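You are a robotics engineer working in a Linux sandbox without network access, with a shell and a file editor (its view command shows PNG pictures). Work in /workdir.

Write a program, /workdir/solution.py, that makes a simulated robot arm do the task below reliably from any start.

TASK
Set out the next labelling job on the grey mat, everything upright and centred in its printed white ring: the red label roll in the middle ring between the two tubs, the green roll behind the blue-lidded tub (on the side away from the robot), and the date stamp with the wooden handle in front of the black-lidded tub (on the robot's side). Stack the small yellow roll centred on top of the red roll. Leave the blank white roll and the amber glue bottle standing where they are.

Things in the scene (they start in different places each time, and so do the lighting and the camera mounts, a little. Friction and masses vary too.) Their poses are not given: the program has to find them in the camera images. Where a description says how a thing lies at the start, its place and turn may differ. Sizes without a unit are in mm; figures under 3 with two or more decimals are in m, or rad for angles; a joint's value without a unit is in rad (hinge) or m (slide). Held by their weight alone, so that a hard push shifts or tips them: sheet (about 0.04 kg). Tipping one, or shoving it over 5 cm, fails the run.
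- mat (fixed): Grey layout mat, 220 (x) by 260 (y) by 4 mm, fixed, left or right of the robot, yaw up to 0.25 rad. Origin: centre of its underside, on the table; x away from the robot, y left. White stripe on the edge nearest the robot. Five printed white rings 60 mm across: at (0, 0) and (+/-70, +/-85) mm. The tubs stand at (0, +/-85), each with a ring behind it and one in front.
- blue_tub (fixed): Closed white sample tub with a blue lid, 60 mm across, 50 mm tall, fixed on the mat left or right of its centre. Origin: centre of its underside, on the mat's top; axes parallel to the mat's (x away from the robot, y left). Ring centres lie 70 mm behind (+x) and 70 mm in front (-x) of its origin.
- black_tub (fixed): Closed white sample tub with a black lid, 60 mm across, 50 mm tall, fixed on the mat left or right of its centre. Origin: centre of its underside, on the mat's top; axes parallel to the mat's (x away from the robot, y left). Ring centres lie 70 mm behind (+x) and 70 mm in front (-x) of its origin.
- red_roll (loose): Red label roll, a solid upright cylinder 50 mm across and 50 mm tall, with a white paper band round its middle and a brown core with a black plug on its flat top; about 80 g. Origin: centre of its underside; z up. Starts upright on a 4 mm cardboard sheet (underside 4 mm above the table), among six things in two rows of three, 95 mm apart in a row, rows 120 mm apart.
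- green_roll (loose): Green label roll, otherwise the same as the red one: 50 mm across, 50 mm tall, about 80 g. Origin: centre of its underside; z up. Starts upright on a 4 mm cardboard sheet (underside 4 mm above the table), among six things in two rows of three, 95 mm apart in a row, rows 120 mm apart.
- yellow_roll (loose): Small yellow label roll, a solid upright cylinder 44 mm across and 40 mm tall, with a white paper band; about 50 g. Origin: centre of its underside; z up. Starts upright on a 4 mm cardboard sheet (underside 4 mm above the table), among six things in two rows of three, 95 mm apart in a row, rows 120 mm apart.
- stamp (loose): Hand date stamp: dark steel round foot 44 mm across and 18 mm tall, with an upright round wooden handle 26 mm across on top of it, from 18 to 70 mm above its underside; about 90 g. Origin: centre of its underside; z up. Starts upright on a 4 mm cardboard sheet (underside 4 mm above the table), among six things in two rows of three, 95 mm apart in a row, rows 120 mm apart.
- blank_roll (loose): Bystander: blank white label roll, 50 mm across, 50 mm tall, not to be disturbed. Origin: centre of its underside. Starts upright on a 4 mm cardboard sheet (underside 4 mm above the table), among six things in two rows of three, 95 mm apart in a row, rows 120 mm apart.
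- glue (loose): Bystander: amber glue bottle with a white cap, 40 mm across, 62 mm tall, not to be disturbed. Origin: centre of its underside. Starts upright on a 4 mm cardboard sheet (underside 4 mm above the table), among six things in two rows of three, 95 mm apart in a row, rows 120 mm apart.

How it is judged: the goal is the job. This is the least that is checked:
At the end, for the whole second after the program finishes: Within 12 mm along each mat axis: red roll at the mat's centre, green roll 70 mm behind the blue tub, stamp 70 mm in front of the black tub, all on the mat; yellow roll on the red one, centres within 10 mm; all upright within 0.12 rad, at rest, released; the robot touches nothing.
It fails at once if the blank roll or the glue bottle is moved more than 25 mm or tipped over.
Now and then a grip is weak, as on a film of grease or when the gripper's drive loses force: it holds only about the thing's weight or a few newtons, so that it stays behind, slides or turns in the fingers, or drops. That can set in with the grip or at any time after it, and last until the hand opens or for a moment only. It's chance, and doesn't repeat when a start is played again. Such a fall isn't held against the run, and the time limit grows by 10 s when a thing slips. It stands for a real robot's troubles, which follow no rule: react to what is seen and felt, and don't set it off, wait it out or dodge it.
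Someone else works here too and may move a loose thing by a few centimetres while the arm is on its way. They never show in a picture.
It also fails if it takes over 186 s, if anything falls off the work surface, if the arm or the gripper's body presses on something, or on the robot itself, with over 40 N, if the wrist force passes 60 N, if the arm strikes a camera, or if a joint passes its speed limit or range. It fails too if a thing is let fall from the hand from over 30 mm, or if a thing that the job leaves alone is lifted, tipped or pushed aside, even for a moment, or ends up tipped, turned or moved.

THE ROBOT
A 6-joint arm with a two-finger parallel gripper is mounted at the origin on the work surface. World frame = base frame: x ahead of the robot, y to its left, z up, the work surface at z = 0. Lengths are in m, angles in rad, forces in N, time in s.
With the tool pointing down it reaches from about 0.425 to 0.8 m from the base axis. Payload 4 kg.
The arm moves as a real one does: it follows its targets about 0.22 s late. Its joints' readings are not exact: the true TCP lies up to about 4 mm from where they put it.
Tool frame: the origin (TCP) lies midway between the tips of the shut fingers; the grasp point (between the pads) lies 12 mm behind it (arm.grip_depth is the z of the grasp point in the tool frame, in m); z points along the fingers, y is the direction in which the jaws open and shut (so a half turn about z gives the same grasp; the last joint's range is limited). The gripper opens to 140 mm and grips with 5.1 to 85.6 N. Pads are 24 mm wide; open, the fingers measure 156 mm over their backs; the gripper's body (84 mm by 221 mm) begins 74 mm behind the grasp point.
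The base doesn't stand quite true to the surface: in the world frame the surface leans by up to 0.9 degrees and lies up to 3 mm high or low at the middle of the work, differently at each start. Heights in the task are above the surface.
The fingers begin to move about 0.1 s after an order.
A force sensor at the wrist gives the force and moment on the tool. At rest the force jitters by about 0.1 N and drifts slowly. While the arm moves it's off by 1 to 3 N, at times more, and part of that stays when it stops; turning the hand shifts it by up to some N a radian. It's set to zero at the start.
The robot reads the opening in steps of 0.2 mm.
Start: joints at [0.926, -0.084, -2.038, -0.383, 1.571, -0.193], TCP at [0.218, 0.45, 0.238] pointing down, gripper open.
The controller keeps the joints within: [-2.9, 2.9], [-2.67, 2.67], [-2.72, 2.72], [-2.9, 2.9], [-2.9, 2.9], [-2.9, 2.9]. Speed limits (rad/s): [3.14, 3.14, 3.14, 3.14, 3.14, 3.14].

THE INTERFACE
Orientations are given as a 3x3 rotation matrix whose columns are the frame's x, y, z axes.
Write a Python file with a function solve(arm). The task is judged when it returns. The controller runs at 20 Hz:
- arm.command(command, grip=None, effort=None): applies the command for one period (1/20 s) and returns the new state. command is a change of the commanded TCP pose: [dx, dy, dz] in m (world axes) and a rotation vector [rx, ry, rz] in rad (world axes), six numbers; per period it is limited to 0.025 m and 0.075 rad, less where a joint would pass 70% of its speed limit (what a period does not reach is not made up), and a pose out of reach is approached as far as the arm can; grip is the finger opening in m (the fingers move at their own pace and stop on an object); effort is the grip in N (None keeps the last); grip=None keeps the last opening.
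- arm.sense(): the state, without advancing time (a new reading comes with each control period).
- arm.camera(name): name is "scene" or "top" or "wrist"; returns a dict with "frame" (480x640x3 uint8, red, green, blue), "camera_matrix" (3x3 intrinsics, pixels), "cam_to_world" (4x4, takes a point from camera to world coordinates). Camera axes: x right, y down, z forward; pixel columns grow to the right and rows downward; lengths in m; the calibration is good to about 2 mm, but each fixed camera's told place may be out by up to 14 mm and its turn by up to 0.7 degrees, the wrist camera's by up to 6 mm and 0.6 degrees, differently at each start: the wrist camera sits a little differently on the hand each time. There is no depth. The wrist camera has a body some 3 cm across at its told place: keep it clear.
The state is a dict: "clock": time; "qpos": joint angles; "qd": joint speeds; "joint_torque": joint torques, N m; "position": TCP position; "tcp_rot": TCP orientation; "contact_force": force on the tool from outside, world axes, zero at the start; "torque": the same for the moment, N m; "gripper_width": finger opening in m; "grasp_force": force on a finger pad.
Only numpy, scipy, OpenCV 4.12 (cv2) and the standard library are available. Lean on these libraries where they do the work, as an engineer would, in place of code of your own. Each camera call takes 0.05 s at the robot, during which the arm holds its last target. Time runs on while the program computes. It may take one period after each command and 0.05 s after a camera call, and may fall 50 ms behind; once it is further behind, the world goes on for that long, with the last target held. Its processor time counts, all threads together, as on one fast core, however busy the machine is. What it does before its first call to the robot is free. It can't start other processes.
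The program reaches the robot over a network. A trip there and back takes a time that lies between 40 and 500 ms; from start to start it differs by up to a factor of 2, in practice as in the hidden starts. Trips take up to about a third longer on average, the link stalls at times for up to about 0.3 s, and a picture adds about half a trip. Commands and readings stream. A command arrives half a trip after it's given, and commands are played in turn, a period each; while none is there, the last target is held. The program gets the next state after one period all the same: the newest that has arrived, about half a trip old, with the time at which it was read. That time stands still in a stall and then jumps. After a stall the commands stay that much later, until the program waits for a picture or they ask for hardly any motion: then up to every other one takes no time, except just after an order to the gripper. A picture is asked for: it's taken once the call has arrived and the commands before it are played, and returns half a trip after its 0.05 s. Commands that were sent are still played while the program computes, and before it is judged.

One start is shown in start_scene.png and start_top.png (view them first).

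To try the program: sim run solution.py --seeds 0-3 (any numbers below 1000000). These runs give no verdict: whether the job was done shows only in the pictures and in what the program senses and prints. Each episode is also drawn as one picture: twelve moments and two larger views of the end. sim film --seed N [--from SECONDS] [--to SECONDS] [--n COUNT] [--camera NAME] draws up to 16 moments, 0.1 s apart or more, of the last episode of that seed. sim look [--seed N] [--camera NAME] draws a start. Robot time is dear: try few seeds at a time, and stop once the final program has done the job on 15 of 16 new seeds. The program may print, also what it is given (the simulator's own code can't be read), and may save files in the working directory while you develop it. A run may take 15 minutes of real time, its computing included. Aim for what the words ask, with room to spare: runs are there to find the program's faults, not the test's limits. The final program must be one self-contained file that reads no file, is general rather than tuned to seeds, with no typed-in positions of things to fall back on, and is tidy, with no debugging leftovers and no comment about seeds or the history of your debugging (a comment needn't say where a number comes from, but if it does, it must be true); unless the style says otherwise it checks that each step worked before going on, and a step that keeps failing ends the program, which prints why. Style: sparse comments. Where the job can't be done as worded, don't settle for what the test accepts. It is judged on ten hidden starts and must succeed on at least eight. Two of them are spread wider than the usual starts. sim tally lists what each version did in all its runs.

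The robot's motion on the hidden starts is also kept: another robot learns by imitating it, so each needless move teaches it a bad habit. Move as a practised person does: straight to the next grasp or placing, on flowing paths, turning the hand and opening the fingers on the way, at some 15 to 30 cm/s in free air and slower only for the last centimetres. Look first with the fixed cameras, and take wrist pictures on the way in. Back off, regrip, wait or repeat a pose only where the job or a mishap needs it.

View /workdir/start_scene.png

View /workdir/start_top.png

```bash
cd /workdir; ls -la; sim --help; sim run --help; sim look --help; sim film --help; nproc; python3 -V
```

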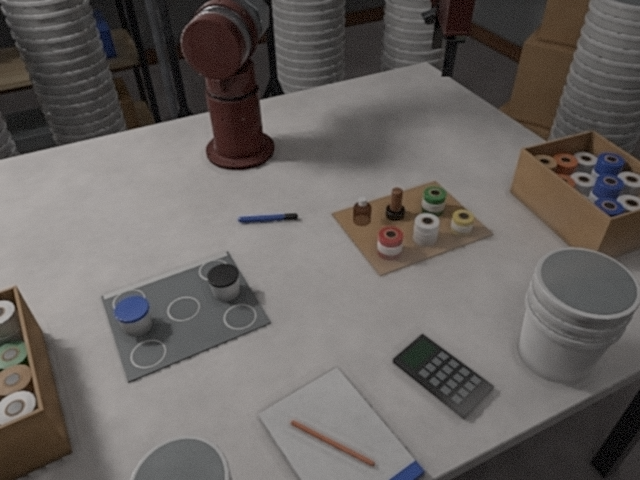

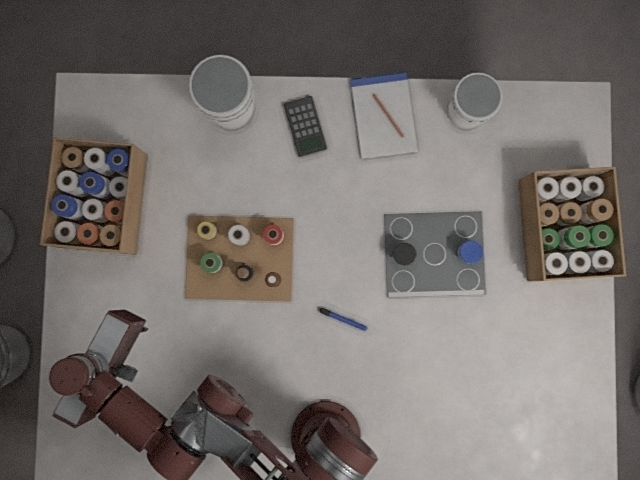

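```text
total 860
drwxr-xr-x  3 agent agent   4096 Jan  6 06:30 .
drwxr-xr-x 23 root  root    4096 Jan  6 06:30 ..
drwxr-xr-x  2 agent agent   4096 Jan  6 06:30 pics
-rw-r--r--  1 agent agent 431972 Jan  1  1970 start_scene.png
-rw-r--r--  1 agent agent 434054 Jan  1  1970 start_top.png
usage: sim [-h] {run,look,film,tally} ...

positional arguments:
  {run,look,film,tally}

options:
  -h, --help            show this help message and exit
usage: sim run [-h] [--seeds SEEDS] [--film] program

positional arguments:
  program

options:
  -h, --help     show this help message and exit
  --seeds SEEDS
  --film
usage: sim look [-h] [--seed SEED] [--camera CAMERA]

options:
  -h, --help       show this help message and exit
  --seed SEED
  --camera CAMERA
usage: sim film [-h] [--seed SEED] [--from START] [--to STOP] [--n N]
                [--camera CAMERA]

options:
  -h, --help       show this help message and exit
  --seed SEED
  --from START
  --to STOP
  --n N
  --camera CAMERA
4
Python 3.13.15
```

```bash
cd /workdir; mkdir -p d; cat > cap.py <<'E'
import numpy as np, pickle, time
def solve(arm):
    s=arm.sense(); print(s, arm.grip_depth, [a for a in dir(arm) if not a.startswith('_')])
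    out={'s':s}
    for n in ['top','scene','wrist']:
        out[n]=arm.camera(n); print(n,out[n]['camera_matrix'],out[n]['cam_to_world'],arm.sense()['clock'], out[n].keys())
    pickle.dump(out,open('d/cap_%d.pkl'%(time.time()*1000%1e9),'wb'))
E
sim run cap.py --seeds 0-1; ls d pics; for i in 2 3 4 5 6 7; do sim look --seed $i --camera top; done; sim tally
```

```text
seed 0: ran (3.3 s)
  peaks (forces smoothed over 0.04 s; joint_speed as a share of its limit): {'wrist_N': 0.08, 'joint_speed': 0.0}
  printed:
    {'clock': 0.0, 'qpos': array([ 0.92653307, -0.08378255, -2.04719728, -0.37863525,  1.57084983,
           -0.19251532]), 'qd': array([-0.00057035, -0.00049804, -0.00160249, -0.00111908, -0.00248407,
            0.00020066]), 'joint_torque': array([-4.99006267e-03, -2.60581764e+01,  2.56982838e+01, -6.10443187e+00,
           -2.05176419e-02,  1.55648636e-02]), 'position': array([0.21540691, 0.44604837, 0.23264613]), 'tcp_rot': array([[ 0.43648125,  0.89967376, -0.00844091],
           [ 0.89960883, -0.43655434, -0.01114762],
           [-0.01371414, -0.00272779, -0.99990224]]), 'contact_force': array([0., 0., 0.]), 'torque': array([-2.85252440e-05, -4.01359296e-04,  2.42786412e-04]), 'grasp_force': 0.0, 'gripper_width': 0.14043} -0.0115 ['Unreachable', 'camera', 'command', 'grip_depth', 'sense']
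    top [[598.55554017   0.         319.13470064]
     [  0.         598.55554017 240.45149154]
     [  0.           0.           1.        ]] [[-0.01304646 -0.99798553  0.06208601  0.40506968]
     [-0.99988497  0.01350125  0.00691129 -0.01111737]
     [-0.00773561 -0.0619887  -0.99804687  1.56355966]
     [ 0.          0.          0.          1.        ]] 0.4667 dict_keys(['frame', 'camera_matrix', 'cam_to_world'])
    scene [[537.86187921   0.         327.3568469 ]
     [  0.         537.86187921 242.51685712]
     [  0.           0.           1.        ]] [[ 0.44135799  0.61105958 -0.65712199  1.19711872]
     [ 0.8972223  -0.28911287  0.33377522 -0.34890609]
     [ 0.01397412 -0.73689886 -0.67585856  0.77962565]
     [ 0.          0.          0.          1.        ]] 1.1667 dict_keys(['frame', 'camera_matrix', 'cam_to_world'])
    wrist [[466.96324108   0.         327.71558779]
     [  0.         466.96324108 237.1330312 ]
     [  0.           0.           1.        ]] [[ 0.89978061 -0.42354045 -0.10492067  0.24562742]
     [-0.43632619 -0.87543354 -0.20793167  0.50537158]
     [-0.0037836   0.23287252 -0.97249991  0.41199694]
     [ 0.          0.          0.          1.        ]] 1.7583 dict_keys(['frame', 'camera_matrix', 'cam_to_world'])
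seed 1: ran (2.68 s)
  peaks (forces smoothed over 0.04 s; joint_speed as a share of its limit): {'wrist_N': 0.08, 'joint_speed': 0.0}
  printed:
    {'clock': 0.0, 'qpos': array([ 0.92665358, -0.08377709, -2.03798706, -0.37855504,  1.57087343,
           -0.19249635]), 'qd': array([-1.27969461e-03,  2.44192887e-04, -1.13335955e-03, -8.21642624e-05,
            8.87234012e-04,  1.42501279e-03]), 'joint_torque': array([-2.89303845e-01, -2.56213634e+01,  2.78150198e+01, -6.18931661e+00,
            1.58656389e-02,  3.62377445e-02]), 'position': array([0.21744237, 0.44886646, 0.23736097]), 'tcp_rot': array([[ 0.43644052,  0.89972818, -0.0029793 ],
           [ 0.89972055, -0.43644953, -0.00383869],
           [-0.00475409, -0.00100517, -0.99998819]]), 'contact_force': array([0., 0., 0.]), 'torque': array([0.00465198, 0.00310114, 0.00175292]), 'grasp_force': 0.0, 'gripper_width': 0.14043} -0.0115 ['Unreachable', 'camera', 'command', 'grip_depth', 'sense']
    top [[598.55554017   0.         319.13470064]
     [  0.         598.55554017 240.45149154]
     [  0.           0.           1.        ]] [[-0.01998309 -0.99812211  0.05790448  0.39684731]
     [-0.99977294  0.02037763  0.00623114  0.01682548]
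     [-0.00739939 -0.05776681 -0.99830268  1.57683325]
     [ 0.          0.          0.          1.        ]] 0.3167 dict_keys(['frame', 'camera_matrix', 'cam_to_world'])
    scene [[537.86187921   0.         327.3568469 ]
     [  0.         537.86187921 242.51685712]
     [  0.           0.           1.        ]] [[ 0.46352472  0.5785441  -0.67114198  1.21221915]
     [ 0.88607139 -0.29860281  0.35456148 -0.36086264]
     [ 0.00472457 -0.75902772 -0.65104116  0.72531571]
     [ 0.          0.          0.          1.        ]] 0.7583 dict_keys(['frame', 'camera_matrix', 'cam_to_world'])
    wrist [[466.96324108   0.         327.71558779]
     [  0.         466.96324108 237.1330312 ]
     [  0.           0.           1.        ]] [[ 0.89984506 -0.42471029 -0.09949896  0.24668634]
     [-0.43620495 -0.87717484 -0.20072254  0.50689253]
     [-0.00202905  0.22402112 -0.97458218  0.41738629]
     [ 0.          0.          0.          1.        ]] 1.2 dict_keys(['frame', 'camera_matrix', 'cam_to_world'])
2 run
d:
cap_217070111.pkl
cap_217070459.pkl

pics:
picture: /workdir/pics/look_1.png
picture: /workdir/pics/look_2.png
picture: /workdir/pics/look_3.png
picture: /workdir/pics/look_4.png
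picture: /workdir/pics/look_5.png
picture: /workdir/pics/look_6.png
version 1, cap.py: 2 runs, on seeds 0-1; peak wrist force 0 N, highest fall 0 mm, largest shift of a thing to be left alone 0 mm
The program as it stands hasn't run.
```

```bash
cd /workdir; for i in 2 3 4 5 ; do sim look --seed $i --camera scene; done; python3 -c "
import cv2,numpy as np
im=[cv2.imread(f'pics/look_{i}.png') for i in range(1,11)]
print([i.shape for i in im])
cv2.imwrite('d/a.png',np.vstack([np.hstack(im[0:3]),np.hstack(im[3:6])]))
cv2.imwrite('d/b.png',np.vstack([np.hstack(im[6:8]),np.hstack(im[8:10])]))
import pickle,glob
w=[pickle.load(open(f,'rb'))['wrist']['frame'][...,::-1] for f in sorted(glob.glob('d/cap*'))]
cv2.imwrite('d/c.png',np.hstack(w))
"
```

View /workdir/d/a.png

View /workdir/d/b.png

View /workdir/d/c.png

```text
picture: /workdir/pics/look_7.png
picture: /workdir/pics/look_8.png
picture: /workdir/pics/look_9.png
picture: /workdir/pics/look_10.png
[(480, 640, 3), (480, 640, 3), (480, 640, 3), (480, 640, 3), (480, 640, 3), (480, 640, 3), (480, 640, 3), (480, 640, 3), (480, 640, 3), (480, 640, 3)]
```

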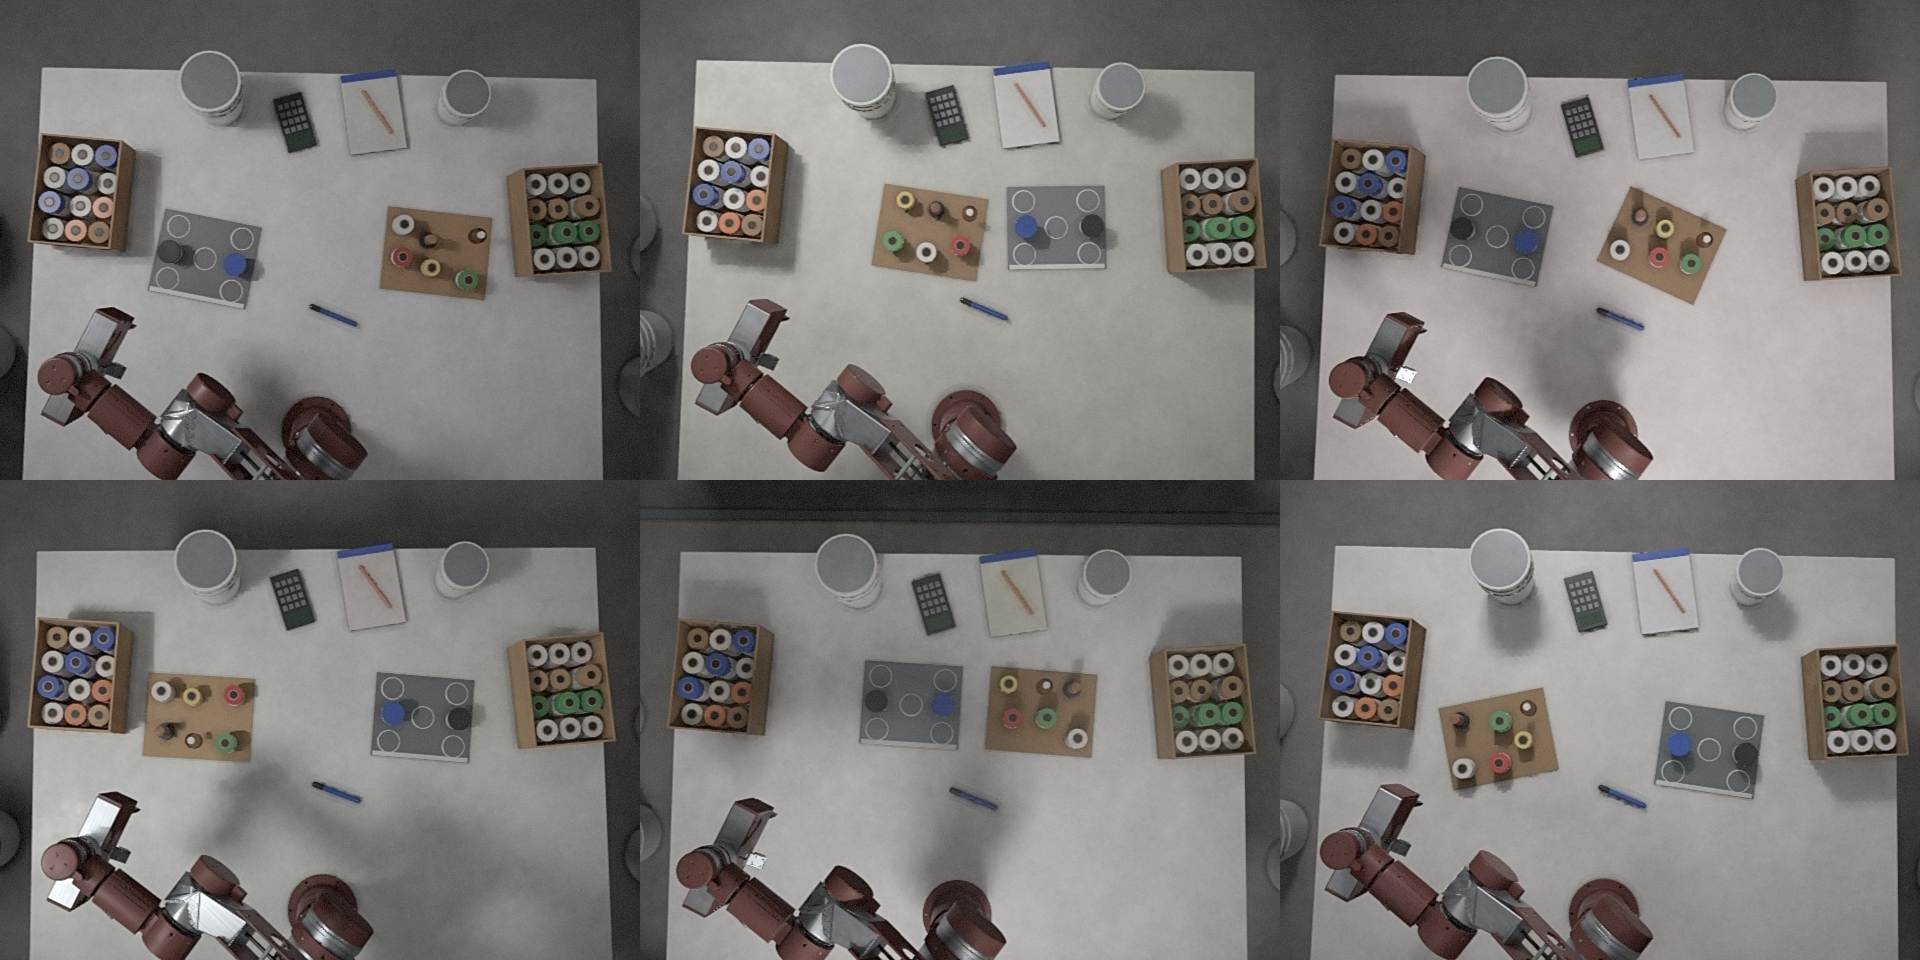

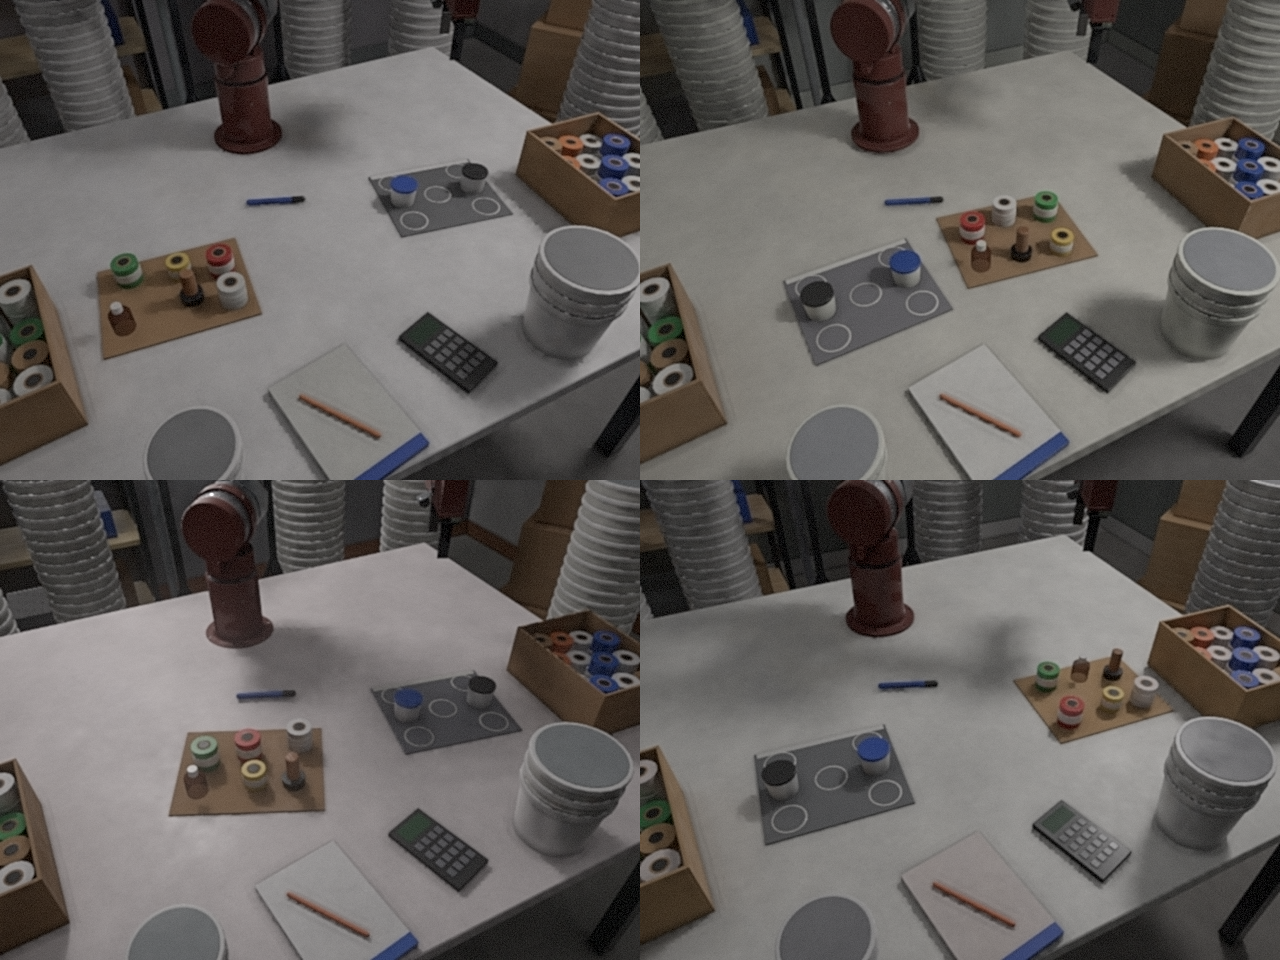

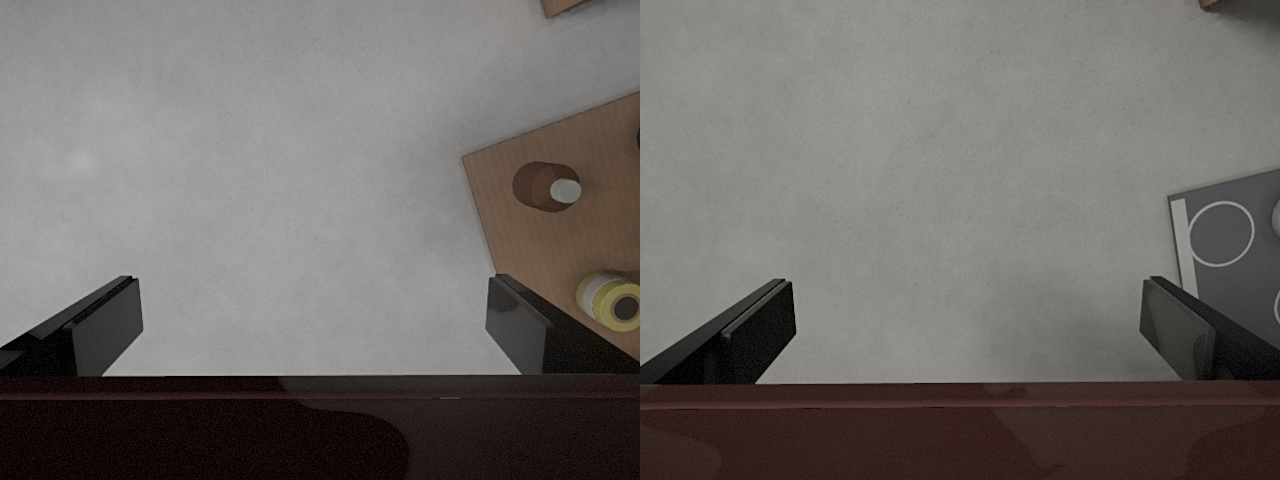

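```bash
cd /workdir; python3 -c "
import cv2,numpy as np
c=[(1,435,252),(2,290,232),(3,382,245),(4,200,237),(5,400,232),(6,218,258)]
t=[cv2.resize(cv2.imread(f'pics/look_{i}.png')[y-65:y+65,x-75:x+75],None,fx=4,fy=4,interpolation=cv2.INTER_CUBIC) for i,x,y in c]
cv2.imwrite('d/a.png',np.vstack([np.hstack(t[:3]),np.hstack(t[3:])]))
import pickle,glob
for f in sorted(glob.glob('d/cap*')):
    d=pickle.load(open(f,'rb'));s=d['s'];T=np.eye(4);T[:3,:3]=s['tcp_rot'];T[:3,3]=s['position']
    print(np.linalg.inv(T)@d['wrist']['cam_to_world'])
"
mkdir -p looks; for i in $(seq 10 49); do p=$(sim look --seed $i --camera top | cut -d' ' -f2); mv $p looks/top_$i.png; done; ls looks | wc -l; sim tally
```

View /workdir/d/a.png

```text
[[ 2.75934257e-04 -9.75638031e-01 -2.19386316e-01  6.41146451e-02]
 [ 9.99999439e-01  4.93551570e-04 -9.37130373e-04  8.05216305e-04]
 [ 1.02257849e-03 -2.19385935e-01  9.75637620e-01 -1.80333062e-01]
 [ 0.00000000e+00  0.00000000e+00  0.00000000e+00  1.00000000e+00]]
[[ 2.66362679e-04 -9.75608848e-01 -2.19516069e-01  6.40987238e-02]
 [ 9.99999411e-01  4.90852667e-04 -9.68119026e-04  8.01562634e-04]
 [ 1.05225554e-03 -2.19515682e-01  9.75608404e-01 -1.80249686e-01]
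 [ 0.00000000e+00  0.00000000e+00  0.00000000e+00  1.00000000e+00]]
40
version 1, cap.py: 2 runs, on seeds 0-1; peak wrist force 0 N, highest fall 0 mm, largest shift of a thing to be left alone 0 mm
The program as it stands hasn't run.
```

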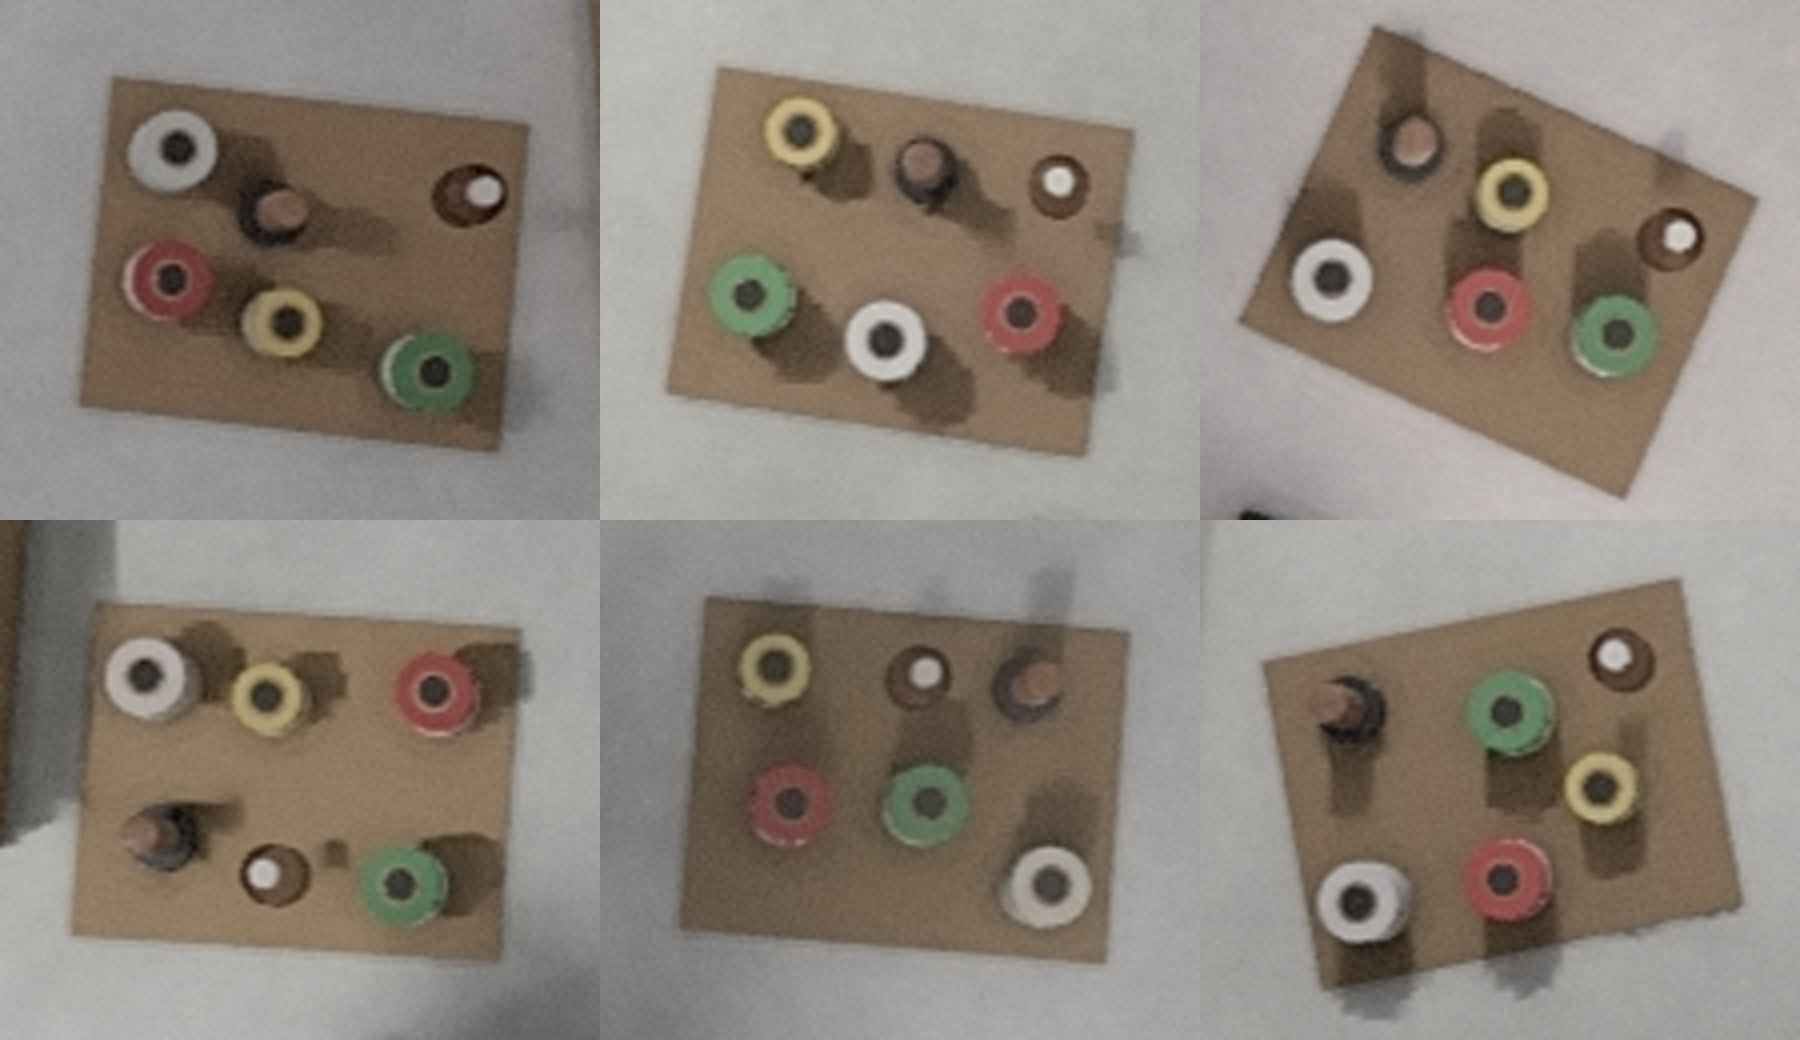

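```bash
cd /workdir; python3 -c "
import cv2,numpy as np,pickle,glob
d=[pickle.load(open(f,'rb')) for f in sorted(glob.glob('d/cap*'))]
cv2.imwrite('d/a.png',np.hstack([x['top']['frame'][...,::-1] for x in d]))
im=[cv2.imread(f'looks/top_{i}.png')[130:370:,:] for i in range(10,34)]
cv2.imwrite('d/b.png',np.vstack([np.hstack(im[i:i+3]) for i in range(0,24,3)]))
"
```

View /workdir/d/a.png

View /workdir/d/b.png

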